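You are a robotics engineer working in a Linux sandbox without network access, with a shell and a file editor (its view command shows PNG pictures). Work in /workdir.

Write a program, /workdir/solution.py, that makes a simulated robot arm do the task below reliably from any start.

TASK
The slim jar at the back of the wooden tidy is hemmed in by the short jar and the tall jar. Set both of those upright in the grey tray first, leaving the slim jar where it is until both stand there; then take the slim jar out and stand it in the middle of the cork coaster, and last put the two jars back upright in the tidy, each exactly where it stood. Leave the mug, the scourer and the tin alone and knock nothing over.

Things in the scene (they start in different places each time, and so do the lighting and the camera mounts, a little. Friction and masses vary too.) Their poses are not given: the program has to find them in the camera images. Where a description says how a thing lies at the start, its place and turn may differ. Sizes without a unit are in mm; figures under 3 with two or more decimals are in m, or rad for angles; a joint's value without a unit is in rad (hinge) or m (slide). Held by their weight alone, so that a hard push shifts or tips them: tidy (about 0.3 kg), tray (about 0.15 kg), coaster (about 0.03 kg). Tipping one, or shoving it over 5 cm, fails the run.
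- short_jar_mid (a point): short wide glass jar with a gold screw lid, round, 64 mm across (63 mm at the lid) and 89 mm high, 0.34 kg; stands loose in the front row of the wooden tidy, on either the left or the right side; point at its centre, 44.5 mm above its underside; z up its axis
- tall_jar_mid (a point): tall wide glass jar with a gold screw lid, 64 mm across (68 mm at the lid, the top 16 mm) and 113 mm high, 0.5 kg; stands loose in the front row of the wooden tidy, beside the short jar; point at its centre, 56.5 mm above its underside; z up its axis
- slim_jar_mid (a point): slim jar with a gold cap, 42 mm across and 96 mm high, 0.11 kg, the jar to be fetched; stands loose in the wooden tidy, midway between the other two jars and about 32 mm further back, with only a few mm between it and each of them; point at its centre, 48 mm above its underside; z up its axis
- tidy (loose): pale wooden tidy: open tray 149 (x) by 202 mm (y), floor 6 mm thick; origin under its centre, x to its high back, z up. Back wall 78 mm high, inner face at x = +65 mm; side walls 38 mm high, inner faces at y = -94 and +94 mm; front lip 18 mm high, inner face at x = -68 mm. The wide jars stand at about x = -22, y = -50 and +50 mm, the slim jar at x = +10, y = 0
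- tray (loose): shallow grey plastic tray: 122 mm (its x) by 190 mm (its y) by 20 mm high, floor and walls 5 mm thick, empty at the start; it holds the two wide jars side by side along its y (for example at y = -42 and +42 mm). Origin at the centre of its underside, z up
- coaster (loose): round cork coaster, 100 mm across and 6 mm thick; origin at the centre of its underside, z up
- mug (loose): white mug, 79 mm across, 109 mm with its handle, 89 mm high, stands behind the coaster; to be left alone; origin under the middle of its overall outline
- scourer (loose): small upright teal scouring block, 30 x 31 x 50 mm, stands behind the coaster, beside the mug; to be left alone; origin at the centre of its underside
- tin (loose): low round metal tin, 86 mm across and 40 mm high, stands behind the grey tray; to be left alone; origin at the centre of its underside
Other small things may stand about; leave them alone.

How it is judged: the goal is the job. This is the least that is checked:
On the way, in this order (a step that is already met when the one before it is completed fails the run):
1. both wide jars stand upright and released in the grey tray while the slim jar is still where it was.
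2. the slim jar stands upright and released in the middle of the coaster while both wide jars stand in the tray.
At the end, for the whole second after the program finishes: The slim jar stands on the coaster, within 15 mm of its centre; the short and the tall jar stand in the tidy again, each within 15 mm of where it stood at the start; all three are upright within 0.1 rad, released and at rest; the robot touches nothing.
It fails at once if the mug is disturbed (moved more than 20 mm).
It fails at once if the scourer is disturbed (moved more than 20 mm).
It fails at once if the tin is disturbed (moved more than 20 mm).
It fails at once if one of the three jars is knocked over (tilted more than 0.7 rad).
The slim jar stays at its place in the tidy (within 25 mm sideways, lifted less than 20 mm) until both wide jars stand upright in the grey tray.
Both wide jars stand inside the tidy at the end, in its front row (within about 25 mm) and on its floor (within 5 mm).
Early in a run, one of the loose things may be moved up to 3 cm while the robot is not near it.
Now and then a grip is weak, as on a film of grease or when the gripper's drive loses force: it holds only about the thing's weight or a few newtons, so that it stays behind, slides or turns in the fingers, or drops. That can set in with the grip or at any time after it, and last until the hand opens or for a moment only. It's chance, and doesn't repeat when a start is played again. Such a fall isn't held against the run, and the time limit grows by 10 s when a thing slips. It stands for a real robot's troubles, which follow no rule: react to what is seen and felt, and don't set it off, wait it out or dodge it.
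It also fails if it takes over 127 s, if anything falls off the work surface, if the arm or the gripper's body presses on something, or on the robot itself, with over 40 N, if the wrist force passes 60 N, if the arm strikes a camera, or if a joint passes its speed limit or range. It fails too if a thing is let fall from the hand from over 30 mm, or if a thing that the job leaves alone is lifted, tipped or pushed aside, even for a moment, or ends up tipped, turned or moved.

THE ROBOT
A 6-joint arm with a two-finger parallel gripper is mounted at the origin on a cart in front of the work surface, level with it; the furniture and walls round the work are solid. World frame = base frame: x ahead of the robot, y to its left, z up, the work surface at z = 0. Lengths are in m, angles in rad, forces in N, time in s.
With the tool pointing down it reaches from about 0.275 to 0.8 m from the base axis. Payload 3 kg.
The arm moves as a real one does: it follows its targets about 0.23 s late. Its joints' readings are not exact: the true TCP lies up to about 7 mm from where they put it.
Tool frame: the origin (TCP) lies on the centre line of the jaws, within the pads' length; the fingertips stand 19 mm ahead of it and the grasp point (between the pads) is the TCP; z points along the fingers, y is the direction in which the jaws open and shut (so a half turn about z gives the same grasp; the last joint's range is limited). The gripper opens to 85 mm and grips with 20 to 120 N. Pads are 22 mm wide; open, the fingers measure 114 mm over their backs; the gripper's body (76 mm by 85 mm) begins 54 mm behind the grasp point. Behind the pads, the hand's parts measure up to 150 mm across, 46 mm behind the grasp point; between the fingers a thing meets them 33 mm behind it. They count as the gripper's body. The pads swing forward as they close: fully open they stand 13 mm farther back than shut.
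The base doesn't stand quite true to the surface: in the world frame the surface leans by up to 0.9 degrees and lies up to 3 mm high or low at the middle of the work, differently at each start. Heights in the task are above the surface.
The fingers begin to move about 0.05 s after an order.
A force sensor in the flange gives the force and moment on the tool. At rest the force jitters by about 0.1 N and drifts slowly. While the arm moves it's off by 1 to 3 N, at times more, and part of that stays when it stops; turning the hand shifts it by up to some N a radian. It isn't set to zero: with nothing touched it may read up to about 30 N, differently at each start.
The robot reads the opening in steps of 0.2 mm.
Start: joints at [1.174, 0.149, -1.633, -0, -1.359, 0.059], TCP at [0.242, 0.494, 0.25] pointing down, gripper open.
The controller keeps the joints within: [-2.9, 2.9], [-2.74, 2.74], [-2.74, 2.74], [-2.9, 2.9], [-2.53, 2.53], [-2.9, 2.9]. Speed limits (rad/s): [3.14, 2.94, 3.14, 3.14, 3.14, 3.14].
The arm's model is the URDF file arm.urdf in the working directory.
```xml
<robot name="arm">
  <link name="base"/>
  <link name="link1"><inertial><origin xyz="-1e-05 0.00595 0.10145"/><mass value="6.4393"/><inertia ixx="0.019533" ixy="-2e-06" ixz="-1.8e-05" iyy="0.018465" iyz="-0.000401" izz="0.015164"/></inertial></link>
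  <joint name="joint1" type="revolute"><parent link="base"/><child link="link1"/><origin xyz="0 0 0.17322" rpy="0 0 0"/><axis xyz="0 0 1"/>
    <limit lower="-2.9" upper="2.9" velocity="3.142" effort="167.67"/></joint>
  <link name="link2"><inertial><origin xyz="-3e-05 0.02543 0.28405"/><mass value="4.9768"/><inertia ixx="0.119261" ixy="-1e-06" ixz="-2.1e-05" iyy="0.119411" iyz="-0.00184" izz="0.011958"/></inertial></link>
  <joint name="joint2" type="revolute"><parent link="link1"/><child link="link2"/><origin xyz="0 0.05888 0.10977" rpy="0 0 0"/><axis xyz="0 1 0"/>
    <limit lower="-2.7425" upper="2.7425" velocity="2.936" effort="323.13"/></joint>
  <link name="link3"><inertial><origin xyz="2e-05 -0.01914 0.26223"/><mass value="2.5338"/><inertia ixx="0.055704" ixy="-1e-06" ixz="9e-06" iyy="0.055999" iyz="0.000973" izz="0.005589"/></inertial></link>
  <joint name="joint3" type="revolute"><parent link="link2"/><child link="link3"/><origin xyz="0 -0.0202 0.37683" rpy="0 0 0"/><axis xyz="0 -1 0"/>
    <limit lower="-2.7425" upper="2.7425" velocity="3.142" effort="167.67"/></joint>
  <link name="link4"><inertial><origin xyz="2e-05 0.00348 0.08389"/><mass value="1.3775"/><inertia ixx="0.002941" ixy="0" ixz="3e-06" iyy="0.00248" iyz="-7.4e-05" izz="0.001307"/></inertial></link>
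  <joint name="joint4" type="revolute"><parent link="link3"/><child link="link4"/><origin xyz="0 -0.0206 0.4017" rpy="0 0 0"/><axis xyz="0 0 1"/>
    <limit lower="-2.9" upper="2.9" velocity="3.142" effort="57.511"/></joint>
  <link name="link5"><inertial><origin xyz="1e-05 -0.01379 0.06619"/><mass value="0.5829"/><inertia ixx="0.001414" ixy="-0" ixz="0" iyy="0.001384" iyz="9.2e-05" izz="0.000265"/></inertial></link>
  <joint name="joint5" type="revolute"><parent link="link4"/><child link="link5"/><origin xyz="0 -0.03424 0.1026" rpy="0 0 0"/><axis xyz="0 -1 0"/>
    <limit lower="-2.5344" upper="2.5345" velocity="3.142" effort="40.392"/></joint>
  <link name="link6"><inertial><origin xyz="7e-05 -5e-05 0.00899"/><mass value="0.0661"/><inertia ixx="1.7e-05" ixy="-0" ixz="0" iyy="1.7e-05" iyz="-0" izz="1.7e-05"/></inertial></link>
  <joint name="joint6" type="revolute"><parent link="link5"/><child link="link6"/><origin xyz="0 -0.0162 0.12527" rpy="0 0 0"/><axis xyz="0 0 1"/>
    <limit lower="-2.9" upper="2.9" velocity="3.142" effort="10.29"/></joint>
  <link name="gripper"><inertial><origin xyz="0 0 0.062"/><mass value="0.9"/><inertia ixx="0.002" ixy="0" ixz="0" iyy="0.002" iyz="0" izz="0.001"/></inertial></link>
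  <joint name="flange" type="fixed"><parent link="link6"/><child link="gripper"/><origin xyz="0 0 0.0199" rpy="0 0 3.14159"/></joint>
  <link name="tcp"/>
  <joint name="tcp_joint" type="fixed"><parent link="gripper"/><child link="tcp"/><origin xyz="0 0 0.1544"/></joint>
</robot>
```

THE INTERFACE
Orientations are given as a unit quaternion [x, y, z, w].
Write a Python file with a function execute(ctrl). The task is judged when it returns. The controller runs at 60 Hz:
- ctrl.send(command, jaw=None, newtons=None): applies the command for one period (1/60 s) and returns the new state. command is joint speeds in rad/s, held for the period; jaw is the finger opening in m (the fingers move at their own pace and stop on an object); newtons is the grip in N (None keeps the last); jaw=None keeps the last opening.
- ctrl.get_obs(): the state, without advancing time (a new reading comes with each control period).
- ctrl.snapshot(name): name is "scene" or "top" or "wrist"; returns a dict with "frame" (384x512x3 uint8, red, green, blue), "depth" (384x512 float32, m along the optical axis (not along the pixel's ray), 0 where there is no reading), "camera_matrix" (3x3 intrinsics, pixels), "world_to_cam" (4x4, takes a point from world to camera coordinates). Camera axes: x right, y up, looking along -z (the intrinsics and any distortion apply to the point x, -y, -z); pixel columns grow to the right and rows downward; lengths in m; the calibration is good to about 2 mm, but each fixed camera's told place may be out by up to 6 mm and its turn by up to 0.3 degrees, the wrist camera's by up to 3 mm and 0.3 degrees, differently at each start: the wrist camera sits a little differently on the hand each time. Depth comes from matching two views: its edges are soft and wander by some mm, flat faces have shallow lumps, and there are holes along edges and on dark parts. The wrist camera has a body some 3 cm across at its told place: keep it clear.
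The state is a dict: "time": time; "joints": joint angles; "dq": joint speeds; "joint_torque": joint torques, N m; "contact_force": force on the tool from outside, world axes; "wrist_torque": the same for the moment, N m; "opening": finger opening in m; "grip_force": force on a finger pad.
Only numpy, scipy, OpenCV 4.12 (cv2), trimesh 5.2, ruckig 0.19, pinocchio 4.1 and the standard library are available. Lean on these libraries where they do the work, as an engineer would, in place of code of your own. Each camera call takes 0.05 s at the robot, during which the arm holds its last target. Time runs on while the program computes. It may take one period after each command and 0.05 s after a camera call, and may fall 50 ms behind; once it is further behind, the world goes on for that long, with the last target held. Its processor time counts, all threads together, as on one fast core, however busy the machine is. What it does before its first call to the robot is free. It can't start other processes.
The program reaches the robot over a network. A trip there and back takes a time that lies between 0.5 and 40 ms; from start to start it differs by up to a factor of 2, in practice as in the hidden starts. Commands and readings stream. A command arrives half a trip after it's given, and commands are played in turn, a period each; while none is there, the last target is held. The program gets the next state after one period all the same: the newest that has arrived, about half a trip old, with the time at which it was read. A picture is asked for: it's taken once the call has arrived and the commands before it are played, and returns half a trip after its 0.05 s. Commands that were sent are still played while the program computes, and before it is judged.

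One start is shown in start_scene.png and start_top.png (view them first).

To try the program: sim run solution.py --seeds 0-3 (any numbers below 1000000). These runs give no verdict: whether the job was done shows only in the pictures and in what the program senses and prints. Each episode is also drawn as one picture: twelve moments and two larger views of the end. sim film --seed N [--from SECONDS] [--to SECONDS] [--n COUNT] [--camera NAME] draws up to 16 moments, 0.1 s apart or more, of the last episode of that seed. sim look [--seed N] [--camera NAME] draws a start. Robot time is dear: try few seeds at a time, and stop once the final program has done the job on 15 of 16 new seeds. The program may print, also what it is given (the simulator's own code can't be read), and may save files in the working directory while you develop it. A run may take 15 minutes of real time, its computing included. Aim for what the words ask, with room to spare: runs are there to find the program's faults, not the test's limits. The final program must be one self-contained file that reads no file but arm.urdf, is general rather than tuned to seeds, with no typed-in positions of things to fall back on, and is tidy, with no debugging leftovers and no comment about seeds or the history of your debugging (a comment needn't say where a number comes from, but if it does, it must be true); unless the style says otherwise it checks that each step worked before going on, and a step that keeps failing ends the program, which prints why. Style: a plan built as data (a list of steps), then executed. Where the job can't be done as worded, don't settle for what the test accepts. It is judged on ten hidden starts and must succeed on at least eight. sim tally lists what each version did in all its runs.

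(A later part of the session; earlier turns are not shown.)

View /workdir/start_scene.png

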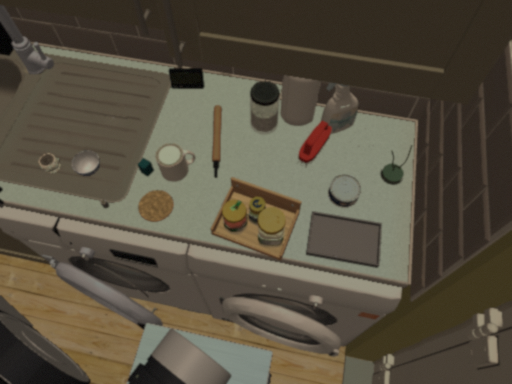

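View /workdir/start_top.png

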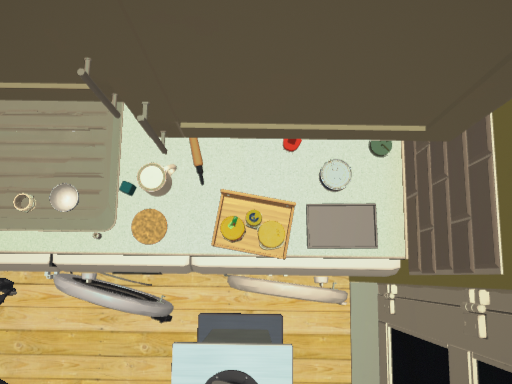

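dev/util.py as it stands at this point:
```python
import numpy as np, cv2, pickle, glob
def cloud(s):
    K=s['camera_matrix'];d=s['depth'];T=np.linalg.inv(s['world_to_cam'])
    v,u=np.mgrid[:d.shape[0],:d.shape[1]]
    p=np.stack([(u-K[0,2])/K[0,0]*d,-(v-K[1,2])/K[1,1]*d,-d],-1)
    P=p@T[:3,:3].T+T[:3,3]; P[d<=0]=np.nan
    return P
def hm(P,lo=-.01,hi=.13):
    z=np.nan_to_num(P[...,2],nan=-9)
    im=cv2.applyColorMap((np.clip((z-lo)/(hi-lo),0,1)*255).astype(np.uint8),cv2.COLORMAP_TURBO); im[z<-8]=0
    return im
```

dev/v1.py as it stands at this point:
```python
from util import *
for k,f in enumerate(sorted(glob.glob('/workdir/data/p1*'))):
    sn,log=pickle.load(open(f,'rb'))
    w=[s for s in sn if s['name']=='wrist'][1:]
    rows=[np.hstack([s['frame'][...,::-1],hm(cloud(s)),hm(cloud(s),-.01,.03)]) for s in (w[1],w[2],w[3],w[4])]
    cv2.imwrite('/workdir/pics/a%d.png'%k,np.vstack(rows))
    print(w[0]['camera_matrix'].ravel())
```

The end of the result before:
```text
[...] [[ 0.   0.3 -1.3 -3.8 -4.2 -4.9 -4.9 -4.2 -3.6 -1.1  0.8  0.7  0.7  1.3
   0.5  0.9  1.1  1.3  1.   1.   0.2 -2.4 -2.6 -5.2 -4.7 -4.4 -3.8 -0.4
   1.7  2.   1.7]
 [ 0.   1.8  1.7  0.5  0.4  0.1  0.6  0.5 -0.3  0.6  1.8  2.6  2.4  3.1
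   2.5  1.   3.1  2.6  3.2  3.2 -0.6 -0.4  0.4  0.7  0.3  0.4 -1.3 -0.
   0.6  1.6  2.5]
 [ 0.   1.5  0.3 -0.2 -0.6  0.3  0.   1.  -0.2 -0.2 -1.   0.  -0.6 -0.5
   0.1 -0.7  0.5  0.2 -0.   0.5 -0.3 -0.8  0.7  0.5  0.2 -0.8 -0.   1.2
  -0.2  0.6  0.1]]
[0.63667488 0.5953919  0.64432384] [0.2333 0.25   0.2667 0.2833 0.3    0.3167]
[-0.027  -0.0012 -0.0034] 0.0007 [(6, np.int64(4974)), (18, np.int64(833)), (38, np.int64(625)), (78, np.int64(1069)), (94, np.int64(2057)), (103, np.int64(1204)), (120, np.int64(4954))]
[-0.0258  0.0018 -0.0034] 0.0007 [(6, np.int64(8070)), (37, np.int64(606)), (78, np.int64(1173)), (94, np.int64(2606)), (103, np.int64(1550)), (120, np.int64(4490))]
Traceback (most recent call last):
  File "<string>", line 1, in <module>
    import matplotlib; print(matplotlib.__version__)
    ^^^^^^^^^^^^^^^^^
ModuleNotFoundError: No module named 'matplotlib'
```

```bash
cd /workdir; cat > solution.py <<'E'
"""Fetch the slim jar from behind two wide jars, then put the wide jars back.

The top camera gives a rough layout. Everything the hand acts on is then
measured with the wrist camera, which shares the arm's own position error.
The job is a list of steps (build_plan) that run_plan executes and checks.
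Lengths are in m, angles in rad, forces in N.
"""
from collections import deque
from dataclasses import dataclass, field
from typing import Callable, Optional

import cv2
import numpy as np
import pinocchio as pin
from ruckig import ControlInterface, InputParameter, Ruckig, Synchronization, Trajectory

DT = 1 / 60
ATTEMPTS = 4            # tries per step before the program gives up
SETTLE = 0.45           # s for the arm to catch up with its target

OPEN = 0.085
GRIP = 70.0
GRASP_DEPTH = 0.025     # grasp point below the top of the lid
FINGER_REACH = 0.057    # centre line to the back of an open finger
FINGERTIP = 0.019       # fingertips ahead of the grasp point

SURVEY_HEIGHT = 0.19    # TCP height for a view of a whole fixture
HOVER_HEIGHT = 0.16     # TCP height at which the fingers clear every jar
CARRY_GAP = 0.018       # under a carried jar
TRIAL_LIFT = 0.012      # the grip is checked after this much lift
TRAY_SLOT = 0.044       # the wide jars stand this far from the tray's middle

PLACE_TOLERANCE = 0.007
UPRIGHT = 0.07
BUMP = 12.0             # force change that counts as a collision

# Speed, acceleration and jerk of the TCP.
TRAVEL = (0.35, 0.9, 6.0)
CARRY = (0.22, 0.6, 4.0)
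VERTICAL = (0.14, 0.6, 4.0)
CREEP = (0.008, 0.2, 4.0)
REFLEX = (0.35, 2.5, 40.0)
TURN = (1.5, 4.0, 25.0)  # the same for the hand's angles


class Fault(Exception):
    """A step went wrong in a way that another attempt may mend."""


class Bump(Fault):
    """The hand felt an unexpected force."""


class Slip(Fault):
    """The jar is no longer held properly."""


def turn2d(angle):
    c, s = np.cos(angle), np.sin(angle)
    return np.array([[c, -s], [s, c]])


def apply(transform, point):
    return transform[:3, :3] @ point + transform[:3, 3]


def angle_between(a, b):
    return float(np.arccos(np.clip(a @ b, -1, 1)))


def distance_to_segment(points, a, b):
    along = np.clip((points - a) @ (b - a) / max((b - a) @ (b - a), 1e-9), 0, 1)
    return np.linalg.norm(points - a - along[:, None] * (b - a), axis=1)


# ---------------------------------------------------------------- shapes

@dataclass
class Layer:
    """A level face of a thing: its height and its signed-distance outline."""
    height: float
    tolerance: float
    outline: Callable


def disc(radius, centre=(0.0, 0.0)):
    return lambda x, y: np.hypot(x - centre[0], y - centre[1]) - radius


def box(x0, x1, y0, y1):
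    return lambda x, y: np.maximum(np.maximum(x0 - x, x - x1), np.maximum(y0 - y, y - y1))


def union(*outlines):
    return lambda x, y: np.minimum.reduce([outline(x, y) for outline in outlines])


def border(outline, thickness):
    return lambda x, y: np.abs(outline(x, y) + thickness / 2) - thickness / 2


@dataclass(eq=False)
class Fixture:
    """A thing that jars stand on. Its walls are (start, end, height) in its own frame."""
    name: str
    floor: float
    radius: float
    footprint: Callable
    layers: list
    walls: list = field(default_factory=list)
    is_round: bool = False
    origin: Optional[np.ndarray] = None
    yaw: float = 0.0

    def to_world(self, local):
        return self.origin[:2] + np.asarray(local) @ turn2d(self.yaw).T

    def to_local(self, xy):
        return (np.asarray(xy) - self.origin[:2]) @ turn2d(self.yaw)


@dataclass(eq=False)
class Jar:
    """A jar; `local` is its place on the fixture `on`, or in the world if that is None."""
    name: str
    height: float
    lid_radius: float
    radius: float
    mass: float
    on: Optional[Fixture] = None
    local: Optional[np.ndarray] = None

    @property
    def xy(self):
        return self.on.to_world(self.local) if self.on else self.local


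@dataclass
class Lid:
    centre: np.ndarray
    normal: np.ndarray


def make_fixtures():
    tidy = Fixture(
        "tidy", 0.006, 0.126, box(-0.0745, 0.0745, -0.101, 0.101),
        [Layer(0.076, 0.008, box(0.065, 0.0745, -0.101, 0.101)),
         Layer(0.036, 0.006, union(box(-0.0745, 0.06, 0.094, 0.101),
                                   box(-0.0745, 0.06, -0.101, -0.094))),
         Layer(0.017, 0.005, box(-0.0745, -0.068, -0.09, 0.09))],
        [((0.07, -0.1), (0.07, 0.1), 0.078), ((-0.07, -0.098), (-0.07, 0.098), 0.018),
         ((-0.07, 0.098), (0.07, 0.098), 0.038), ((-0.07, -0.098), (0.07, -0.098), 0.038)])
    tray_outline = box(-0.061, 0.061, -0.095, 0.095)
    corners = [(-0.059, -0.093), (-0.059, 0.093), (0.059, 0.093), (0.059, -0.093)]
    tray = Fixture(
        "tray", 0.005, 0.113, tray_outline, [Layer(0.018, 0.007, border(tray_outline, 0.005))],
        [(corners[i - 1], corners[i], 0.02) for i in range(4)])
    coaster = Fixture("coaster", 0.006, 0.05, disc(0.05), [Layer(0.007, 0.004, disc(0.05))],
                      is_round=True)
    return tidy, tray, coaster


def make_jars():
    return (Jar("short jar", 0.089, 0.0315, 0.032, 0.34),
            Jar("tall jar", 0.113, 0.034, 0.034, 0.5),
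            Jar("slim jar", 0.096, 0.02, 0.021, 0.11))


# ---------------------------------------------------------------- vision

def plane_frame(origin, normal):
    """A frame at origin with z along normal and x nearest the world's x."""
    y = np.cross(normal, [1.0, 0.0, 0.0])
    y /= np.linalg.norm(y)
    frame = np.eye(4)
    frame[:3] = np.column_stack([np.cross(y, normal), y, normal, origin])
    return frame


def fit_plane(points, inliers, tolerance):
    """Refine the plane z = a x + b y + c on the points within tolerance of it."""
    design = np.column_stack([points[:, :2], np.ones(len(points))]).astype(float)
    for _ in range(3):
        plane = np.linalg.lstsq(design[inliers], points[inliers, 2], rcond=None)[0]
        inliers = np.abs(points[:, 2] - design @ plane) < tolerance
    return plane


def normal_of(plane):
    normal = np.array([-plane[0], -plane[1], 1.0])
    return normal / np.linalg.norm(normal)


class View:
    """One colour and depth picture, with heights above the work surface."""

    def __init__(self, shot, noise, shift=np.zeros(3)):
        self.rgb = shot["frame"].astype(np.float32)
        self.K = np.asarray(shot["camera_matrix"])
        to_world = np.linalg.inv(shot["world_to_cam"]) @ np.diag([1.0, -1.0, -1.0, 1.0])
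        to_world[:3, 3] += shift
        self.to_camera = np.linalg.inv(to_world)
        depth = shot["depth"]
        depth = np.where(depth > 0, depth, cv2.medianBlur(depth, 5))
        self.valid = depth > 0
        points = cv2.rgbd.depthTo3d(depth, self.K) if False else self._unproject(depth)
        self.points = cv2.transform(points, to_world[:3])
        self.surface = self._find_surface(noise)
        self.up = normal_of(self.surface)
        self.height = self.height_over(self.surface)

    def _unproject(self, depth):
        rows, columns = np.indices(depth.shape, dtype=np.float32)
        fx, fy, cx, cy = np.float32([self.K[0, 0], self.K[1, 1], self.K[0, 2], self.K[1, 2]])
        return cv2.merge([(columns - cx) / fx * depth, (rows - cy) / fy * depth, depth])

    def _find_surface(self, noise):
        """RANSAC for the large, nearly level plane with nothing just beneath it."""
        points = self.points[::5, ::5][self.valid[::5, ::5]].astype(float)
        points = points[np.abs(points[:, 2]) < 0.025]
        if len(points) < 200:
            raise Fault("the work surface is not in view")
        design = np.column_stack([points[:, :2], np.ones(len(points))])
        picks = np.random.default_rng(0).integers(len(points), size=(300, 3))
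        planes = (np.linalg.pinv(design[picks]) @ points[picks, 2:])[..., 0]
        planes = planes[np.hypot(planes[:, 0], planes[:, 1]) < 0.05]
        if not len(planes):
            raise Fault("the work surface is not in view")
        gap = points[:, 2] - planes @ design.T
        on = np.abs(gap) < noise
        beneath = (gap < -2 * noise) & (gap > -6 * noise)
        return fit_plane(points, on[np.argmax(on.sum(1) - 2 * beneath.sum(1))], noise)

    def height_over(self, plane):
        a, b, c = np.float32(plane)
        return self.points[..., 2] - a * self.points[..., 0] - b * self.points[..., 1] - c

    def surface_point(self, xy):
        return np.array([xy[0], xy[1], self.surface @ [xy[0], xy[1], 1.0]])

    def evidence(self, height, tolerance):
        """Per pixel: +1 on a face, -1 where the camera sees past it, 0 where it is hidden."""
        return np.float32(self.valid) * np.float32(
            np.where(height < -tolerance, -1, height <= tolerance))

    def rectify(self, image, frame, cell, half):
        """Resample an image on a square grid in the frame's xy plane (columns are x)."""
        grid = np.array([[cell, 0, -half * cell], [0, cell, -half * cell], [0, 0, 0], [0, 0, 1]])
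        homography = self.K @ (self.to_camera @ frame @ grid)[:3]
        return cv2.warpPerspective(image, homography, (2 * half + 1,) * 2,
                                   flags=cv2.INTER_LINEAR | cv2.WARP_INVERSE_MAP)

    def match(self, faces, frame, radius, reach, yaws, cell, margin, stiffness=0.0):
        """Slide and turn a shape in the frame's plane to fit the picture best.

        faces is a list of (evidence image, height, outline). Only a band of
        width margin on each side of an outline counts. stiffness holds the
        shape back in directions that the picture says nothing about.
        Returns its position, its yaw, the share of its outline that is seen,
        and how well that share agrees (-1 to 1).
        """
        half, span = int((radius + margin) / cell) + 1, int(reach / cell)
        x, y = np.meshgrid(*[np.arange(-half, half + 1, dtype=np.float32) * cell] * 2)
        dx, dy = np.meshgrid(*[np.arange(-span, span + 1) * cell] * 2)
        maps = [self.rectify(image, frame @ pin.SE3(np.eye(3), np.array([0, 0, z])).homogeneous,
                             cell, half + span) for image, z, _ in faces]
        best = None
        for yaw in yaws:
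            c, s = np.float32([np.cos(yaw), np.sin(yaw)])
            gaps = [outline(c * x + s * y, c * y - s * x) for _, _, outline in faces]
            kernels = [np.float32(np.clip(-gap / (2 * cell), -1, 1) * (np.abs(gap) < margin))
                       for gap in gaps]
            total = sum(np.abs(kernel).sum() for kernel in kernels)
            score = sum(cv2.matchTemplate(m, kernel, cv2.TM_CCORR)
                        for m, kernel in zip(maps, kernels)) / total
            ranked = score - stiffness * np.hypot(dx, dy)
            peak = np.unravel_index(np.argmax(ranked), ranked.shape)
            if best is None or ranked[peak] > best[0]:
                best = ranked[peak], score[peak], peak, yaw, kernels, total
        _, score, (row, column), yaw, kernels, total = best
        seen = sum(np.abs(m[row:row + 2 * half + 1, column:column + 2 * half + 1] * kernel).sum()
                   for m, kernel in zip(maps, kernels)) / total
        position = apply(frame, np.array([dx[row, column], dy[row, column], 0.0]))
        return position, yaw, seen, score / max(seen, 1e-6)

    def find_fixture(self, fixture, layers):
        """Origin and yaw of a fixture that is near where it was last seen."""
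        faces = [(self.evidence(self.height - layer.height, layer.tolerance), layer.height,
                  layer.outline) for layer in layers]
        origin, yaw = fixture.origin, fixture.yaw
        for reach, cell, turns, stiffness in ((0.054, 0.003, np.arange(-5, 6) * 0.04, 0.6),
                                              (0.005, 0.001, np.arange(-4, 5) * 0.007, 0.6)):
            frame = plane_frame(self.surface_point(origin), self.up)
            yaws = [yaw] if fixture.is_round else yaw + turns
            origin, yaw, seen, agreement = self.match(
                faces, frame, fixture.radius, reach, yaws, cell, 0.008, stiffness)
        self.q = (round(seen,2), round(agreement,2))
        if seen < 0.15 or agreement < 0.55:
            raise Fault(f"the {fixture.name} is not recognised")
        return origin, yaw

    def _gold_patches(self):
        """The points of each smooth, upward-facing, gold patch well above the surface."""
        smooth = cv2.blur(self.points, (3, 3))
        normal = np.cross(cv2.Sobel(smooth, -1, 1, 0, ksize=5), cv2.Sobel(smooth, -1, 0, 1, ksize=5))
        level = np.abs(normal[..., 2]) > 0.8 * np.linalg.norm(normal, axis=2)
        mask = np.uint8(level & self.valid & (self.height > 0.06))
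        mask = cv2.morphologyEx(mask, cv2.MORPH_OPEN, np.ones((5, 5), np.uint8))
        red, green, blue = cv2.split(self.rgb)
        gold = (blue < 0.55 * green) & (green < 1.1 * red) & (green > 0.55 * red)
        count, labels, stats, _ = cv2.connectedComponentsWithStats(mask, connectivity=4)
        for label in range(1, count):
            if stats[label, cv2.CC_STAT_AREA] > 400 and gold[labels == label].mean() > 0.2:
                yield self.points[labels == label][::3]

    def find_lid(self, jar, expected, spread):
        """The jar's lid, if one of its size is seen within spread of the expected height."""
        best, best_score = None, 0.0
        for points in self._gold_patches():
            middle = points.mean(0).astype(float)
            if abs(middle[2] - expected) > spread:
                continue
            plane = fit_plane(points, np.ones(len(points), bool), 0.002)
            normal = normal_of(plane)
            middle[2] = plane @ [middle[0], middle[1], 1.0]
            face = self.evidence(self.height_over(plane), 0.003), 0.0, disc(jar.lid_radius)
            for reach, cell in ((0.02, 0.002), (0.003, 0.0005)):
                middle, _, seen, agreement = self.match(
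                    [face], plane_frame(middle, normal), jar.lid_radius, reach, [0.0], cell, 0.008)
            if seen > 0.45 and agreement > 0.7 and seen * agreement > best_score:
                best, best_score = Lid(middle, normal), seen * agreement
                self.q = (round(seen,2), round(agreement,2))
        return best


def find_layout(view, tidy, tray, coaster):
    """Place the three fixtures roughly, from the top camera's view of the whole surface."""
    height = cv2.medianBlur(view.height, 3)
    ahead = view.points[..., 0] > 0.275
    flat = view.valid & ahead & (np.abs(height) < 0.025)
    colour = cv2.blur(view.rgb, (3, 3))
    colour /= np.median(colour[flat], axis=0)
    warmth = (colour[..., 0] - colour[..., 2]) / (colour[..., 0] + colour[..., 2] + 1e-6)
    cork = flat & (warmth > 0.15)
    grey = flat & (np.abs(warmth) < 0.15) & (colour.mean(2) < 0.75)
    wood = view.valid & ahead & (warmth > 0.15) | view.valid & (height > 0.03) & (height < 0.14)

    def signed(mask):
        return np.float32(mask) * 2 - 1

    back_wall = tidy.layers[0]
    searches = (
        (tidy, [(signed(wood), 0.025, tidy.footprint),
                (view.evidence(height - 0.065, 0.02), back_wall.height, back_wall.outline)]),
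        (tray, [(signed(grey), 0.015, tray.footprint)]),
        (coaster, [(signed(cork), coaster.floor, coaster.footprint)]))
    for fixture, faces in searches:
        frame = plane_frame(view.surface_point(np.median(view.points[flat], axis=0)), view.up)
        yaws = [0.0] if fixture.is_round else np.arange(-10, 11) * 0.07
        fixture.origin, fixture.yaw, _, agreement = view.match(
            faces, frame, fixture.radius, 0.6, yaws, 0.005, 0.02)
        view.q = getattr(view,'q',())+(round(agreement,2),)
        if agreement < 0.45:
            raise Fault(f"the top camera does not show the {fixture.name}")


def find_clutter(view, fixtures):
    """Obstacles (x, y, radius, height) for whatever stands outside the fixtures."""
    height = cv2.erode(np.where(view.valid, view.height, 0), np.ones((3, 3), np.uint8))
    raised = (height > 0.025) & (height < 0.15)
    xy, height = view.points[raised][:, :2], height[raised]
    outside = np.all([f.footprint(*f.to_local(xy).T) > 0.02 for f in fixtures], axis=0)
    return np.column_stack([xy, np.full(len(xy), 0.005), height])[outside]


# ---------------------------------------------------------------- the arm

class Arm:
    """Straight-line moves of the TCP. A pose is (x, y, z, yaw, lean about x, lean about y)."""

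    def __init__(self, ctrl):
        self.model = pin.buildModelFromUrdf("arm.urdf")
        self.data = self.model.createData()
        self.tcp = self.model.getFrameId("tcp")
        self.ctrl = ctrl
        self.obs = ctrl.get_obs()
        self.q = np.array(self.obs["joints"])
        hand = self.hand()
        self.pose = np.array([*hand[:3, 3], np.arctan2(hand[1, 0], hand[0, 0]), 0.0, 0.0])
        self.velocity, self.acceleration = np.zeros(6), np.zeros(6)
        self.lean = np.zeros(2)
        self.jaw = OPEN
        self.forces = deque([np.array(self.obs["contact_force"])], maxlen=40)

    def _forward(self, q):
        pin.framesForwardKinematics(self.model, self.data, q)
        return self.data.oMf[self.tcp].homogeneous

    def hand(self):
        """The TCP's frame by the joint readings."""
        return self._forward(np.array(self.obs["joints"]))

    def _inverse(self, pose):
        rotation = (pin.exp3(np.array([pose[4], pose[5], 0.0]))
                    @ pin.rpy.rpyToMatrix(np.pi, 0.0, pose[3]))
        q = self.q.copy()
        for _ in range(2):
            frame = self._forward(q)
            error = np.r_[pose[:3] - frame[:3, 3], pin.log3(rotation @ frame[:3, :3].T)]
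            q += np.linalg.solve(pin.computeFrameJacobian(
                self.model, self.data, q, self.tcp, pin.LOCAL_WORLD_ALIGNED), error)
        return q

    def _tick(self, watch):
        limit = 0.85 * self.model.velocityLimit
        speeds = np.clip((self._inverse(self.pose) - self.q) / DT, -limit, limit)
        self.q += speeds * DT
        self.obs = self.ctrl.send(speeds, jaw=self.jaw, newtons=GRIP)
        self.forces.append(np.array(self.obs["contact_force"]))
        return watch is not None and watch()

    def _follow(self, request, limits, watch):
        request.current_position = self.pose
        request.current_velocity = self.velocity
        request.current_acceleration = self.acceleration
        request.max_velocity, request.max_acceleration, request.max_jerk = (
            [linear] * 3 + [angular] * 3 for linear, angular in zip(limits, TURN))
        request.synchronization = Synchronization.Phase
        trajectory = Trajectory(6)
        Ruckig(6).calculate(request, trajectory)
        for tick in range(1, int(trajectory.duration / DT) + 2):
            state = trajectory.at_time(min(tick * DT, trajectory.duration))
            self.pose, self.velocity, self.acceleration = map(np.array, state)
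            if self._tick(watch):
                return True
        self.velocity, self.acceleration = np.zeros(6), np.zeros(6)
        return False

    def move(self, position, limits, yaw=None, watch=None):
        """Go to a position. Returns True, under way, as soon as watch() does."""
        request = InputParameter(6)
        request.target_position = [*position, self.pose[3] if yaw is None else yaw, *self.lean]
        return self._follow(request, limits, watch)

    def move_z(self, z, limits, watch=None):
        return self.move([*self.pose[:2], z], limits, watch=watch)

    def brake(self, limits):
        request = InputParameter(6)
        request.control_interface = ControlInterface.Velocity
        self._follow(request, limits, None)

    def recoil(self):
        """Pull the target back to where the lagging arm has got to."""
        self.move(self.hand()[:3, 3], REFLEX)

    def wait(self, seconds, watch=None):
        return any(self._tick(watch) for _ in range(round(seconds / DT)))

    def set_jaw(self, opening):
        """Order an opening and wait until the fingers have stopped."""
        self.jaw = opening
        readings = deque(maxlen=7)

        def stopped():
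            readings.append(self.obs["opening"])
            return len(readings) == readings.maxlen and np.ptp(readings) < 0.0005

        self.wait(0.15)
        self.wait(2.0, stopped)

    def force(self, samples):
        return np.mean(list(self.forces)[-samples:], axis=0)

    def force_jump(self):
        """The force now against the force about half a second ago."""
        return self.force(2) - np.mean(list(self.forces)[:10], axis=0)


# ---------------------------------------------------------------- skills

class Robot:
    """What is known of the scene, and the skills that the steps are made of."""

    def __init__(self, ctrl):
        self.ctrl = ctrl
        self.fixtures = self.tidy, self.tray, self.coaster = make_fixtures()
        self.jars = self.short, self.tall, self.slim = make_jars()
        self.arm = Arm(ctrl)
        self.clutter = np.empty((0, 4))
        self.camera_offset = np.zeros(3)    # true minus told camera place, tool frame
        self.up = np.array([0.0, 0.0, 1.0])
        self.ground = 0.0                   # z of the surface under the hand
        self.held = None
        self.held_width = 0.0
        self.lid_in_hand = np.zeros(3)

    # Seeing

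    def look(self, settle=SETTLE):
        self.arm.wait(settle, self.guard)
        shift = self.arm.hand()[:3, :3] @ self.camera_offset
        view = View(self.ctrl.snapshot("wrist"), 0.0015, shift)
        self.ground = view.surface_point(self.arm.pose)[2]
        return view

    def look_from(self, xy, yaw, height):
        self.arm.move([*xy, self.ground + height], TRAVEL, yaw, self.guard)
        return self.look()

    def jars_on(self, fixture):
        return [jar for jar in self.jars if jar.on is fixture and jar is not self.held]

    def track(self, view, fixture):
        """Update a fixture's pose; the lids of the jars on it serve as landmarks too."""
        lids = [Layer(fixture.floor + jar.height, 0.004, disc(jar.lid_radius, jar.local))
                for jar in self.jars_on(fixture)]
        o,y=fixture.origin,fixture.yaw
        fixture.origin, fixture.yaw = view.find_fixture(fixture, fixture.layers + lids)
        print(f"{self.arm.obs['time']:.1f} track",fixture.name,((fixture.origin-o)*1000).round(1),round(fixture.yaw-y,3),view.q)

    def standing_lid(self, view, jar):
        return view.find_lid(jar, self.ground + jar.height + 0.006, 0.013)

    def note_place(self, jar, lid):
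        """Record where a jar stands, and on which fixture if any."""
        foot = (lid.centre - lid.normal * 0 - self.up * jar.height)[:2]
        jar.on = next((f for f in self.fixtures if f.footprint(*f.to_local(foot)) < 0), None)
        jar.local = jar.on.to_local(foot) if jar.on else foot

    def locate(self, jar):
        """Find a jar's lid from above, looking round about if it is not where it was."""
        yaw = self.free_yaw(jar, jar.xy, jar.on)
        detours = [(0, 0), (0, 0.08), (0, -0.08)]
        for offset, height in [((0, 0), HOVER_HEIGHT)] + [(d, SURVEY_HEIGHT) for d in detours]:
            view = self.look_from(jar.xy + offset, yaw, height)
            lid = self.standing_lid(view, jar)
            if lid:
                o=jar.xy
                self.note_place(jar, lid)
                print(f"{self.arm.obs['time']:.1f} locate",jar.name,((jar.xy-o)*1000).round(1),round(angle_between(lid.normal,view.up),3),view.q)
                return lid, view
        raise Fault(f"the {jar.name} is not seen standing")

    # Clearance

    def obstacles(self, but):
        """Upright cylinders (x, y, radius, height) for all but one jar."""
        rows = [[*jar.xy, jar.radius, jar.height + 0.006] for jar in self.jars
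                if jar is not but and jar.local is not None]
        for fixture in self.fixtures:
            for start, end, height in fixture.walls:
                rows += [[*xy, 0.005, height]
                         for xy in fixture.to_world(np.linspace(start, end, 25))]
        return np.vstack([rows, self.clutter])

    def free_yaw(self, jar, xy, fixture):
        """The hand's yaw for a jar at xy: the usual one, or the nearest with room for the fingers.

        Wide jars stand side by side, so the jaws close from front and back;
        the slim jar is near the back wall, so they close from the sides.
        """
        usual = (fixture.yaw if fixture else 0.0) + (0.0 if jar is self.slim else np.pi / 2)
        things = self.obstacles(jar)
        things = things[things[:, 3] > jar.height - GRASP_DEPTH - FINGERTIP]
        finger = box(-0.014, 0.014, OPEN / 2, FINGER_REACH + 0.005)

        def merit(yaw):
            x, y = ((things[:, :2] - xy) @ turn2d(yaw)).T
            room = np.min(finger(x, np.abs(y)) - things[:, 2], initial=0.008)
            return room - 0.001 * abs(yaw - usual)

        yaws = usual + np.arange(-20, 21) * 0.1
        return max(yaws[(yaws > -0.8) & (yaws < 2.4)], key=merit)

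    def carry_height(self, jar, goal):
        """TCP z at which the held jar clears everything on the straight way to goal."""
        things = self.obstacles(jar)
        start = self.arm.pose[:2]
        gap = distance_to_segment(things[:, :2], start, goal) - things[:, 2] - jar.radius
        gap_now = np.linalg.norm(things[:, :2] - start, axis=1) - things[:, 2] - jar.radius
        in_way = (gap < 0.008) & (gap < gap_now - 0.001)
        top = np.max(things[in_way, 3], initial=0.02)
        return self.ground + top + CARRY_GAP + jar.height + self.lid_in_hand[2]

    # Feeling

    def guard(self):
        """Watch for a lost jar or a collision during a move."""
        if self.held and self.arm.obs["opening"] < self.held_width - 0.008:
            raise Slip(f"the {self.held.name} left the fingers")
        if np.linalg.norm(self.arm.force_jump()) > BUMP:
            raise Bump("the hand ran into something")

    def check_hold(self, view):
        """Measure the held jar's lid in the tool frame; returns how far it has slid down."""
        jar, hand = self.held, self.arm.hand()
        lid = view.find_lid(jar, hand[2, 3], 0.04)
        if not lid or np.linalg.norm(lid.centre[:2] - hand[:2, 3]) > 0.025:
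            raise Slip(f"the {jar.name} is not seen in the hand")
        before = self.lid_in_hand
        self.lid_in_hand = apply(np.linalg.inv(hand), lid.centre)
        print(f"{self.arm.obs['time']:.1f} hold",(self.lid_in_hand*1000).round(1),round(angle_between(lid.normal,view.up),3),view.q,round(self.arm.obs['opening']*1000,1),round(self.arm.obs['grip_force']))
        return self.lid_in_hand[2] - before[2]

    # Handling

    def rise(self):
        if self.arm.pose[2] < self.ground + HOVER_HEIGHT - 0.005:
            self.arm.move_z(self.ground + HOVER_HEIGHT, VERTICAL)

    def release(self):
        jar, self.held = self.held, None
        jar.on, jar.local = None, self.arm.hand()[:2, 3]
        self.arm.set_jaw(OPEN)
        self.rise()

    def pick(self, jar):
        arm = self.arm
        lid, view = self.locate(jar)
        if jar.on:
            self.track(view, jar.on)
            self.note_place(jar, lid)
        grasp = lid.centre - lid.normal * GRASP_DEPTH
        yaw = self.free_yaw(jar, jar.xy, jar.on)
        arm.move([*grasp[:2], arm.pose[2]], TRAVEL, yaw, self.guard)
        arm.move(grasp, VERTICAL, watch=self.guard)
        arm.wait(0.3, self.guard)
        arm.set_jaw(0.0)
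        self.held, self.held_width = jar, arm.obs["opening"]
        if abs(self.held_width - 2 * jar.radius) > 0.008:
            self.release()
            raise Fault(f"the fingers did not close on the {jar.name}")
        self.lid_in_hand = np.array([0.0, 0.0, -GRASP_DEPTH])
        arm.forces.clear()
        arm.move_z(grasp[2] + TRIAL_LIFT, VERTICAL)
        if self.check_hold(self.look(0.35)) > 0.004:
            arm.move_z(grasp[2] + self.lid_in_hand[2] + GRASP_DEPTH, VERTICAL)
            arm.wait(0.3)
            self.release()
            raise Slip(f"the {jar.name} slid in the fingers")

    def carry(self, goal, yaw):
        jar, arm = self.held, self.arm
        z = self.carry_height(jar, goal)
        if z > arm.pose[2]:
            arm.move_z(z, VERTICAL, self.guard)
        arm.move([*goal, arm.pose[2]], CARRY, yaw, self.guard)
        view = self.look()
        self.check_hold(view)
        return view

    def put_down(self, fixture, local):
        jar, arm = self.held, self.arm
        spot = fixture.to_world(local)
        yaw = self.free_yaw(jar, spot, fixture)
        view = self.carry(spot if self.jars_on(fixture) else fixture.origin[:2], yaw)
        self.track(view, fixture)
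        spot, yaw = fixture.to_world(local), self.free_yaw(jar, spot, fixture)
        lid = view.surface_point(spot) + self.up * jar.height + [0, 0, fixture.floor]
        goal = lid - arm.hand()[:3, :3] @ self.lid_in_hand
        arm.move([*goal[:2], arm.pose[2]], CARRY, yaw, self.guard)
        arm.move_z(goal[2] + 0.003, VERTICAL, self.guard)
        arm.wait(0.3, self.guard)
        free = arm.force(6)[2]

        def touched():
            self.guard()
            return arm.force(3)[2] - free > 1.5 + 5.0 * jar.mass

        landed = arm.move_z(goal[2] - 0.006, CREEP, touched) or arm.wait(0.3, touched)
        print(f"{self.arm.obs['time']:.1f} landed",landed,round((arm.hand()[2,3]-goal[2])*1000,1))
        arm.recoil()
        arm.wait(0.15)
        self.release()

    def recover(self, fault):
        """Come to rest after a fault, with the hand empty and above the jars."""
        if isinstance(fault, Bump):
            self.arm.recoil()
        else:
            self.arm.brake(REFLEX)
        if self.held and isinstance(fault, Slip):
            self.release()
        self.rise()
        self.arm.forces.clear()
        self.arm.wait(0.2)


# ---------------------------------------------------------------- the plan

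@dataclass
class FindLayout:
    def __str__(self):
        return "find the tidy, the tray and the coaster"

    def run(self, robot):
        view = View(robot.ctrl.snapshot("top"), 0.005)
        find_layout(view, *robot.fixtures)
        robot.clutter = find_clutter(view, robot.fixtures)
        robot.ground = robot.tidy.origin[2]
        print([(f.origin.round(3),round(f.yaw,2)) for f in robot.fixtures],view.q)


@dataclass
class SurveyTidy:
    """Measure the tidy and its jars. Seeing them at two yaws calibrates the wrist camera."""

    def __str__(self):
        return "survey the tidy"

    def run(self, robot):
        tidy, sightings = robot.tidy, []
        for turn in (0.0, np.pi / 2):
            view = robot.look_from(tidy.origin[:2], tidy.yaw + turn, SURVEY_HEIGHT)
            robot.track(view, tidy)
            robot.up = view.up
            robot.arm.lean = np.array([-view.up[1], view.up[0]])
            lids = [robot.standing_lid(view, jar) for jar in robot.jars]
            if not all(lids):
                raise Fault("not all three jars are seen")
            sightings.append((robot.arm.hand()[:3, :3], np.mean([lid.centre for lid in lids], 0)))
        (first, seen_first), (second, seen_second) = sightings
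        offset = np.linalg.solve((first - second)[:2, :2], (seen_second - seen_first)[:2])
        print('offset',offset*1000,robot.up)
        if np.linalg.norm(offset) > 0.008:
            raise Fault("the two views of the jars disagree")
        for jar, lid in zip(robot.jars, lids):
            robot.note_place(jar, lid)
            print(jar.name,jar.local*1000)
        if any(jar.on is not tidy for jar in robot.jars):
            raise Fault("the jars are not all in the tidy")
        robot.camera_offset[:2] += offset
        tidy.origin = tidy.origin + second[:, :2] @ offset


@dataclass
class Transfer:
    """Stand a jar at a spot on a fixture, and see that it stands there."""
    jar: Jar
    onto: Fixture
    spot: tuple

    def __str__(self):
        return f"move the {self.jar.name} to the {self.onto.name}"

    def run(self, robot):
        if not robot.held:
            robot.pick(self.jar)
        robot.put_down(self.onto, self.spot)
        lid, view = robot.locate(self.jar)
        miss = np.linalg.norm(self.jar.xy - self.onto.to_world(self.spot))
        tilt = angle_between(lid.normal, view.up)
        if miss > PLACE_TOLERANCE or tilt > UPRIGHT:
            raise Fault(f"it stands {miss * 1000:.0f} mm off, leaning {tilt:.2f} rad")
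        print(f"{self}: done, {miss * 1000:.1f} mm from its spot")


def build_plan(robot):
    """The five transfers, ordered so that neither wide jar passes over the other."""
    tidy, tray = robot.tidy, robot.tray
    near, far = sorted((robot.short, robot.tall),
                       key=lambda jar: np.linalg.norm(jar.xy - tray.origin[:2]))
    outward = np.sign(-tray.to_local(tidy.origin[:2])[1])
    return [
        Transfer(near, tray, (0.0, outward * TRAY_SLOT)),
        Transfer(far, tray, (0.0, -outward * TRAY_SLOT)),
        Transfer(robot.slim, robot.coaster, (0.0, 0.0)),
        Transfer(far, tidy, tuple(far.local)),
        Transfer(near, tidy, tuple(near.local)),
    ]


def run_plan(robot, plan):
    """Run the steps in order, trying each until its check passes."""
    for step in plan:
        for _ in range(ATTEMPTS):
            try:
                step.run(robot)
                break
            except Fault as fault:
                print(f"{step}: {fault} (at {robot.arm.obs['time']:.1f} s)")
                robot.recover(fault)
        else:
            print(f"Stopping: could not {step} in {ATTEMPTS} attempts.")
            return False
    return True


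def execute(ctrl):
    cv2.setNumThreads(1)
    robot = Robot(ctrl)
    if run_plan(robot, [FindLayout(), SurveyTidy()]) and run_plan(robot, build_plan(robot)):
        print("The job is done.")
E
sed -i 's/cv2.rgbd.depthTo3d(depth, self.K) if False else //; s/ - lid.normal \* 0 - / - /' solution.py
cat > dev/off1.py <<'E'
import sys,time; sys.path.insert(0,'/workdir')
from util import *
import solution as S
np.set_printoptions(suppress=True,precision=4,legacy='1.25')
for f in sorted(glob.glob('/workdir/data/p1*')):
    sn,log=pickle.load(open(f,'rb'))
    fx=S.make_fixtures();jars=S.make_jars()
    t=time.time();v=S.View(sn[1],.005);S.find_layout(v,*fx);print([(f.origin,f.yaw) for f in fx],v.q,time.time()-t,len(S.find_clutter(v,fx)))
    for i in (3,4,5,8,9):
        t=time.time();v=S.View(sn[i],.0015);t1=time.time()-t
        f=min(fx,key=lambda f:abs(f.origin[1]-sn[i]['p'][1]))
        t=time.time();print(i,f.name,v.find_fixture(f,f.layers),v.q,v.surface,round(t1,3),round(time.time()-t,3))
        if f.name=='tidy':
            for j in jars:
                t=time.time();l=v.find_lid(j,v.surface_point(f.origin)[2]+j.height+.006,.013);print('   ',j.name,l,v.q,round(time.time()-t,3))
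E
cd dev; python3 off1.py
```

```text
Traceback (most recent call last):
  File "/workdir/dev/off1.py", line 8, in <module>
    t=time.time();v=S.View(sn[1],.005);S.find_layout(v,*fx);print([(f.origin,f.yaw) for f in fx],v.q,time.time()-t,len(S.find_clutter(v,fx)))
                                       ~~~~~~~~~~~~~^^^^^^^
  File "/workdir/solution.py", line 364, in find_layout
    raise Fault(f"the top camera does not show the {fixture.name}")
solution.Fault: the top camera does not show the tray
```

```bash
cd /workdir/dev; cat > v3.py <<'E'
import sys,time; sys.path.insert(0,'/workdir')
from util import *
import solution as S
rows=[]
for f in sorted(glob.glob('/workdir/data/p1*')):
    sn,log=pickle.load(open(f,'rb'))
    view=S.View(sn[1],.005);print(view.surface)
    height = cv2.medianBlur(view.height, 3)
    flat = view.valid & (view.points[..., 0] > 0.275) & (np.abs(height) < 0.025)
    colour = cv2.blur(view.rgb, (3, 3)); print(np.median(colour[flat], axis=0),np.percentile(colour[flat],75, axis=0))
    colour /= np.median(colour[flat], axis=0)
    w = (colour[..., 0] - colour[..., 2]) / (colour[..., 0] + colour[..., 2] + 1e-6)
    cm=lambda a,lo,hi:cv2.applyColorMap((np.clip((a-lo)/(hi-lo),0,1)*255).astype(np.uint8),cv2.COLORMAP_TURBO)
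    rows.append(np.hstack([sn[1]['frame'][...,::-1],cm(w,-.2,.6),cm(colour.mean(2),0.3,1.3)])[110:290])
    rows.append(np.hstack([cm(view.height,-.01,.02),cm(cv2.GaussianBlur(view.height,(0,0),1.2),-.01,.02),cm(flat*1.,0,1)])[110:290])
cv2.imwrite('/workdir/pics/a.png',np.vstack(rows))
E
python3 v3.py
```

View /workdir/pics/a.png

```text
[ 0.01197591 -0.0007139  -0.00680145]
[202.77777 185.11111 165.33333] [210.22223 209.33333 196.44444]
[0.00366151 0.00836504 0.00337848]
[197.22223 186.77777 169.11111] [203.      210.77777 198.11111]
[-0.01698632 -0.00022232  0.01329417]
[188.88889 184.72223 155.44444] [192.22223 205.66667 176.44444]
```

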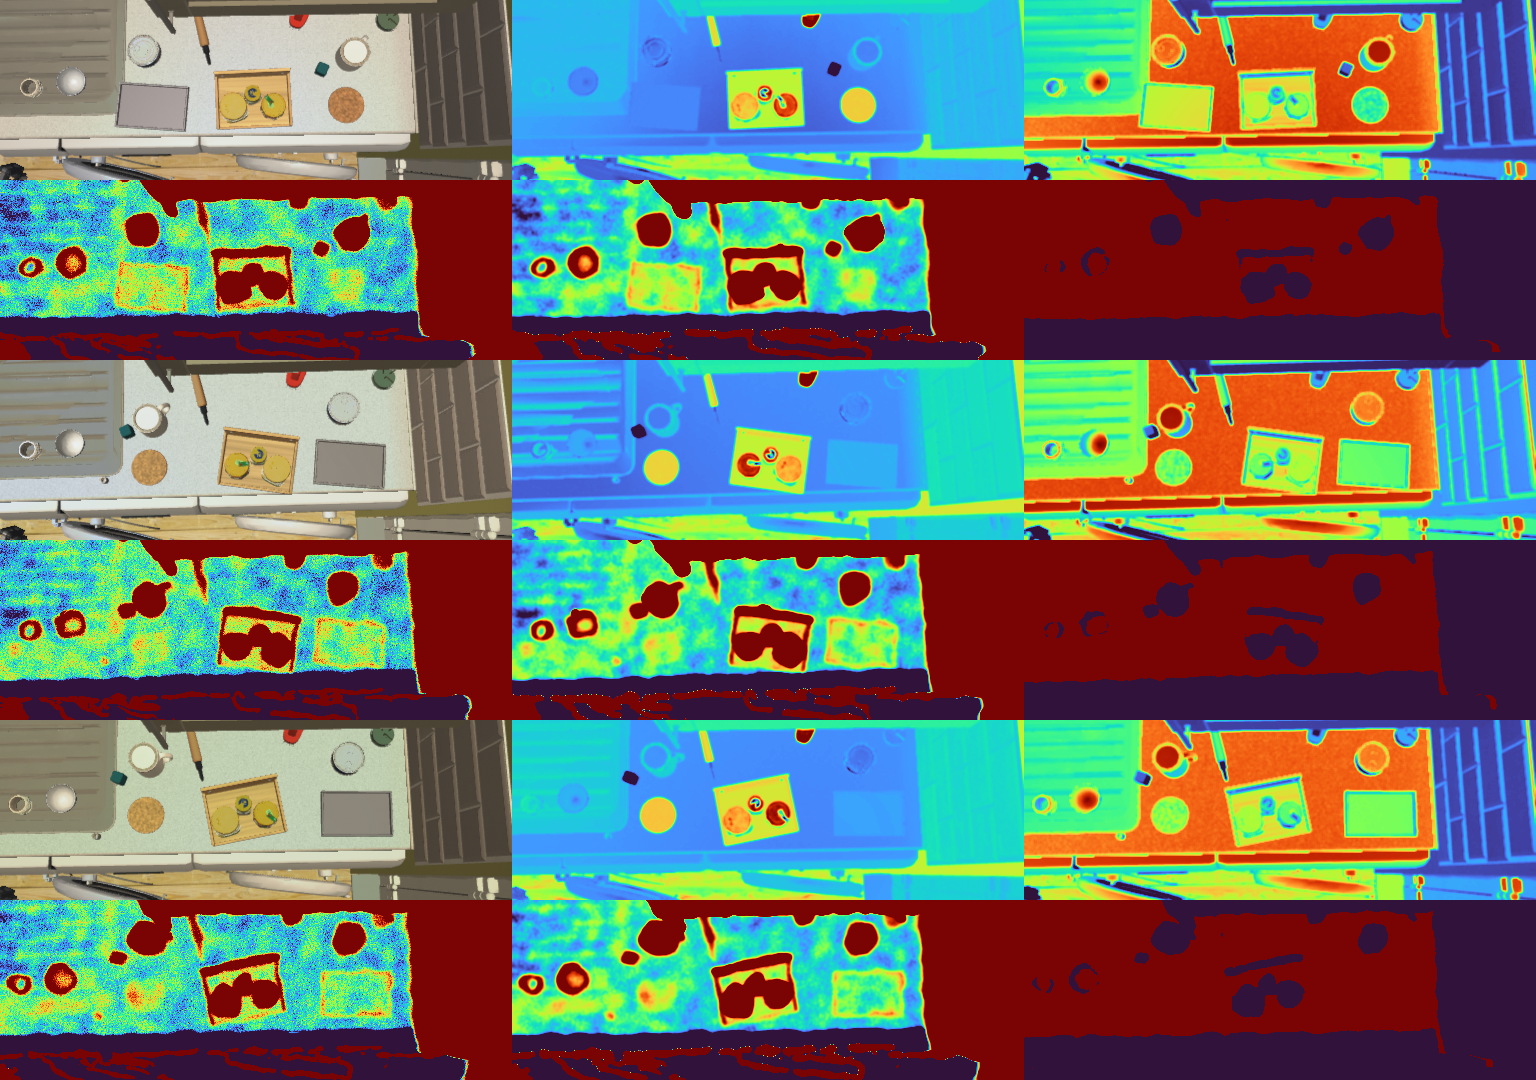

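```bash
cd /workdir; python3 - <<'E'
s=open('solution.py').read()
s=s.replace("colour /= np.median(colour[flat], axis=0)","colour /= np.percentile(colour[flat], 80, axis=0)   # the bare surface is its palest part")
s=s.replace("(np.abs(warmth) < 0.15) & (colour.mean(2) < 0.75)","(np.abs(warmth) < 0.15) & (colour.mean(2) < 0.88)")
s=s.replace("""    def signed(mask):""","""    bare = np.float32(flat & ~cork)
    level = cv2.blur(height * bare, (61, 61)) / (cv2.blur(bare, (61, 61)) + 1e-6)
    step = np.clip((cv2.blur(height, (3, 3)) - level - 0.001) / 0.003, -1, 1) * bare

    def signed(mask):""")
s=s.replace("(tray, [(signed(grey), 0.015, tray.footprint)])","(tray, [(signed(grey), 0.015, tray.footprint), (step, 0.015, tray.footprint)])")
open('solution.py','w').write(s)
E
cd dev; python3 off1.py
```

```text
[(array([ 0.4773, -0.0319, -0.0011]), 0.0), (array([ 0.4623,  0.2381, -0.0014]), -0.07), (array([ 0.4573, -0.2869, -0.0011]), 0.0)] (0.91, 0.77, 0.99) 0.2501955032348633 5924
3 tray (array([ 0.4573,  0.2441, -0.0056]), -0.08900000000000001) (0.97, 0.93) [ 0.0034  0.0019 -0.0076] 0.015 0.037
4 tray (array([ 0.4553,  0.2441, -0.0052]), -0.09600000000000002) (0.97, 0.91) [ 0.0016  0.0002 -0.006 ] 0.014 0.035
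5 tidy (array([ 0.4653, -0.0289, -0.0067]), 0.026000000000000002) (0.71, 0.9) [ 0.0005  0.0031 -0.0068] 0.011 0.131
    short jar Lid(centre=array([ 0.4444, -0.0796,  0.0875]), normal=array([-0.0004, -0.0146,  0.9999])) (0.95, 0.91) 0.033
    tall jar Lid(centre=array([0.4424, 0.0225, 0.1133]), normal=array([-0.0001, -0.0058,  1.    ])) (0.97, 0.92) 0.023
    slim jar Lid(centre=array([ 0.4757, -0.0267,  0.0962]), normal=array([ 0.0052, -0.0026,  1.    ])) (0.9, 0.95) 0.027
8 tidy (array([ 0.4683, -0.0279, -0.0066]), 0.021) (0.65, 0.93) [ 0.0012  0.0081 -0.0069] 0.009 0.131
    short jar Lid(centre=array([ 0.4465, -0.0799,  0.0873]), normal=array([-0.0051, -0.0131,  0.9999])) (0.92, 0.93) 0.029
    tall jar Lid(centre=array([0.4442, 0.0218, 0.1135]), normal=array([-0.0004, -0.0155,  0.9999])) (0.9, 0.94) 0.022
    slim jar Lid(centre=array([ 0.4778, -0.0271,  0.0962]), normal=array([ 0.0006, -0.0082,  1.    ])) (0.97, 0.97) 0.025
9 coaster (array([ 0.4513, -0.2769, -0.008 ]), 0.0) (0.97, 0.96) [ 0.0019  0.0092 -0.0063] 0.019 0.004
[(array([ 0.4719, -0.0434,  0.0047]), -0.14), (array([ 0.4619, -0.2934,  0.0026]), -0.14), (array([0.4669, 0.2566, 0.0072]), 0.0)] (0.91, 0.88, 0.99) 0.20743727684020996 6518
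3 coaster (array([ 0.4569,  0.2486, -0.0024]), 0.0) (0.97, 0.95) [-0.0062  0.0038 -0.0005] 0.012 0.004
4 coaster (array([ 0.4569,  0.2476, -0.0021]), 0.0) (0.97, 0.93) [-0.0052  0.0073 -0.0015] 0.012 0.004
5 tidy (array([ 0.4599, -0.0474, -0.0054]), -0.17300000000000001) (0.76, 0.89) [-0.0075  0.0109 -0.0014] 0.01 0.125
    short jar Lid(centre=array([0.4473, 0.0065, 0.0896]), normal=array([ 0.0058, -0.0065,  1.    ])) (0.97, 0.9) 0.027
    tall jar Lid(centre=array([ 0.4309, -0.0936,  0.114 ]), normal=array([ 0.0062, -0.0155,  0.9999])) (0.94, 0.94) 0.02
    slim jar Lid(centre=array([ 0.4708, -0.0493,  0.0973]), normal=array([ 0.019 , -0.0089,  0.9998])) (0.95, 0.97) 0.023
8 tidy (array([ 0.4589, -0.0464, -0.0054]), -0.17300000000000001) (0.65, 0.93) [-0.0094  0.0092 -0.0007] 0.009 0.124
    short jar Lid(centre=array([0.4466, 0.0078, 0.0895]), normal=array([ 0.0005, -0.005 ,  1.    ])) (0.93, 0.93) 0.027
    tall jar Lid(centre=array([ 0.4304, -0.0926,  0.1141]), normal=array([ 0.0067, -0.0104,  0.9999])) (0.86, 0.93) 0.02
    slim jar Lid(centre=array([ 0.471 , -0.0486,  0.0973]), normal=array([ 0.0061, -0.0232,  0.9997])) (0.98, 0.97) 0.023
9 tray (array([ 0.4479, -0.2944, -0.0082]), -0.12100000000000001) (0.96, 0.89) [-0.0062  0.0165 -0.0006] 0.011 0.036
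[(array([ 0.4867, -0.0132,  0.005 ]), 0.21000000000000002), (array([ 0.4717, -0.3132,  0.0054]), 0.0), (array([0.4817, 0.2518, 0.0051]), 0.0)] (0.89, 0.94, 1.0) 0.20873618125915527 6821
3 coaster (array([ 0.4797,  0.2428, -0.0044]), 0.0) (0.97, 0.93) [-0.0213 -0.0036  0.0067] 0.017 0.004
4 coaster (array([ 0.4767,  0.2398, -0.0043]), 0.0) (0.97, 0.93) [-0.0245 -0.006   0.0089] 0.012 0.004
5 tidy (array([ 0.4777, -0.0232, -0.0042]), 0.17) (0.79, 0.9) [-0.0263 -0.0012  0.0083] 0.009 0.127
    short jar Lid(centre=array([ 0.4658, -0.0774,  0.0907]), normal=array([0.028 , 0.0042, 0.9996])) (0.95, 0.93) 0.029
    tall jar Lid(centre=array([0.45  , 0.0248, 0.1164]), normal=array([ 0.0261, -0.0043,  0.9997])) (0.97, 0.91) 0.022
    slim jar Lid(centre=array([ 0.4925, -0.0207,  0.0984]), normal=array([ 0.0204, -0.007 ,  0.9998])) (0.93, 0.96) 0.028
8 tidy (array([ 0.4807, -0.0192, -0.0042]), 0.163) (0.57, 0.92) [-0.0262  0.0018  0.0084] 0.008 0.13
    short jar Lid(centre=array([ 0.4685, -0.0737,  0.0905]), normal=array([0.0283, 0.0017, 0.9996])) (0.97, 0.89) 0.029
    tall jar Lid(centre=array([0.4524, 0.0277, 0.1166]), normal=array([ 0.0247, -0.0084,  0.9997])) (0.92, 0.94) 0.023
    slim jar Lid(centre=array([ 0.4952, -0.0181,  0.0985]), normal=array([ 0.0378, -0.006 ,  0.9993])) (0.98, 0.97) 0.027
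9 tray (array([ 0.4687, -0.2772, -0.004 ]), -0.033) (0.94, 0.76) [-0.0243  0.0044  0.0086] 0.01 0.035
```

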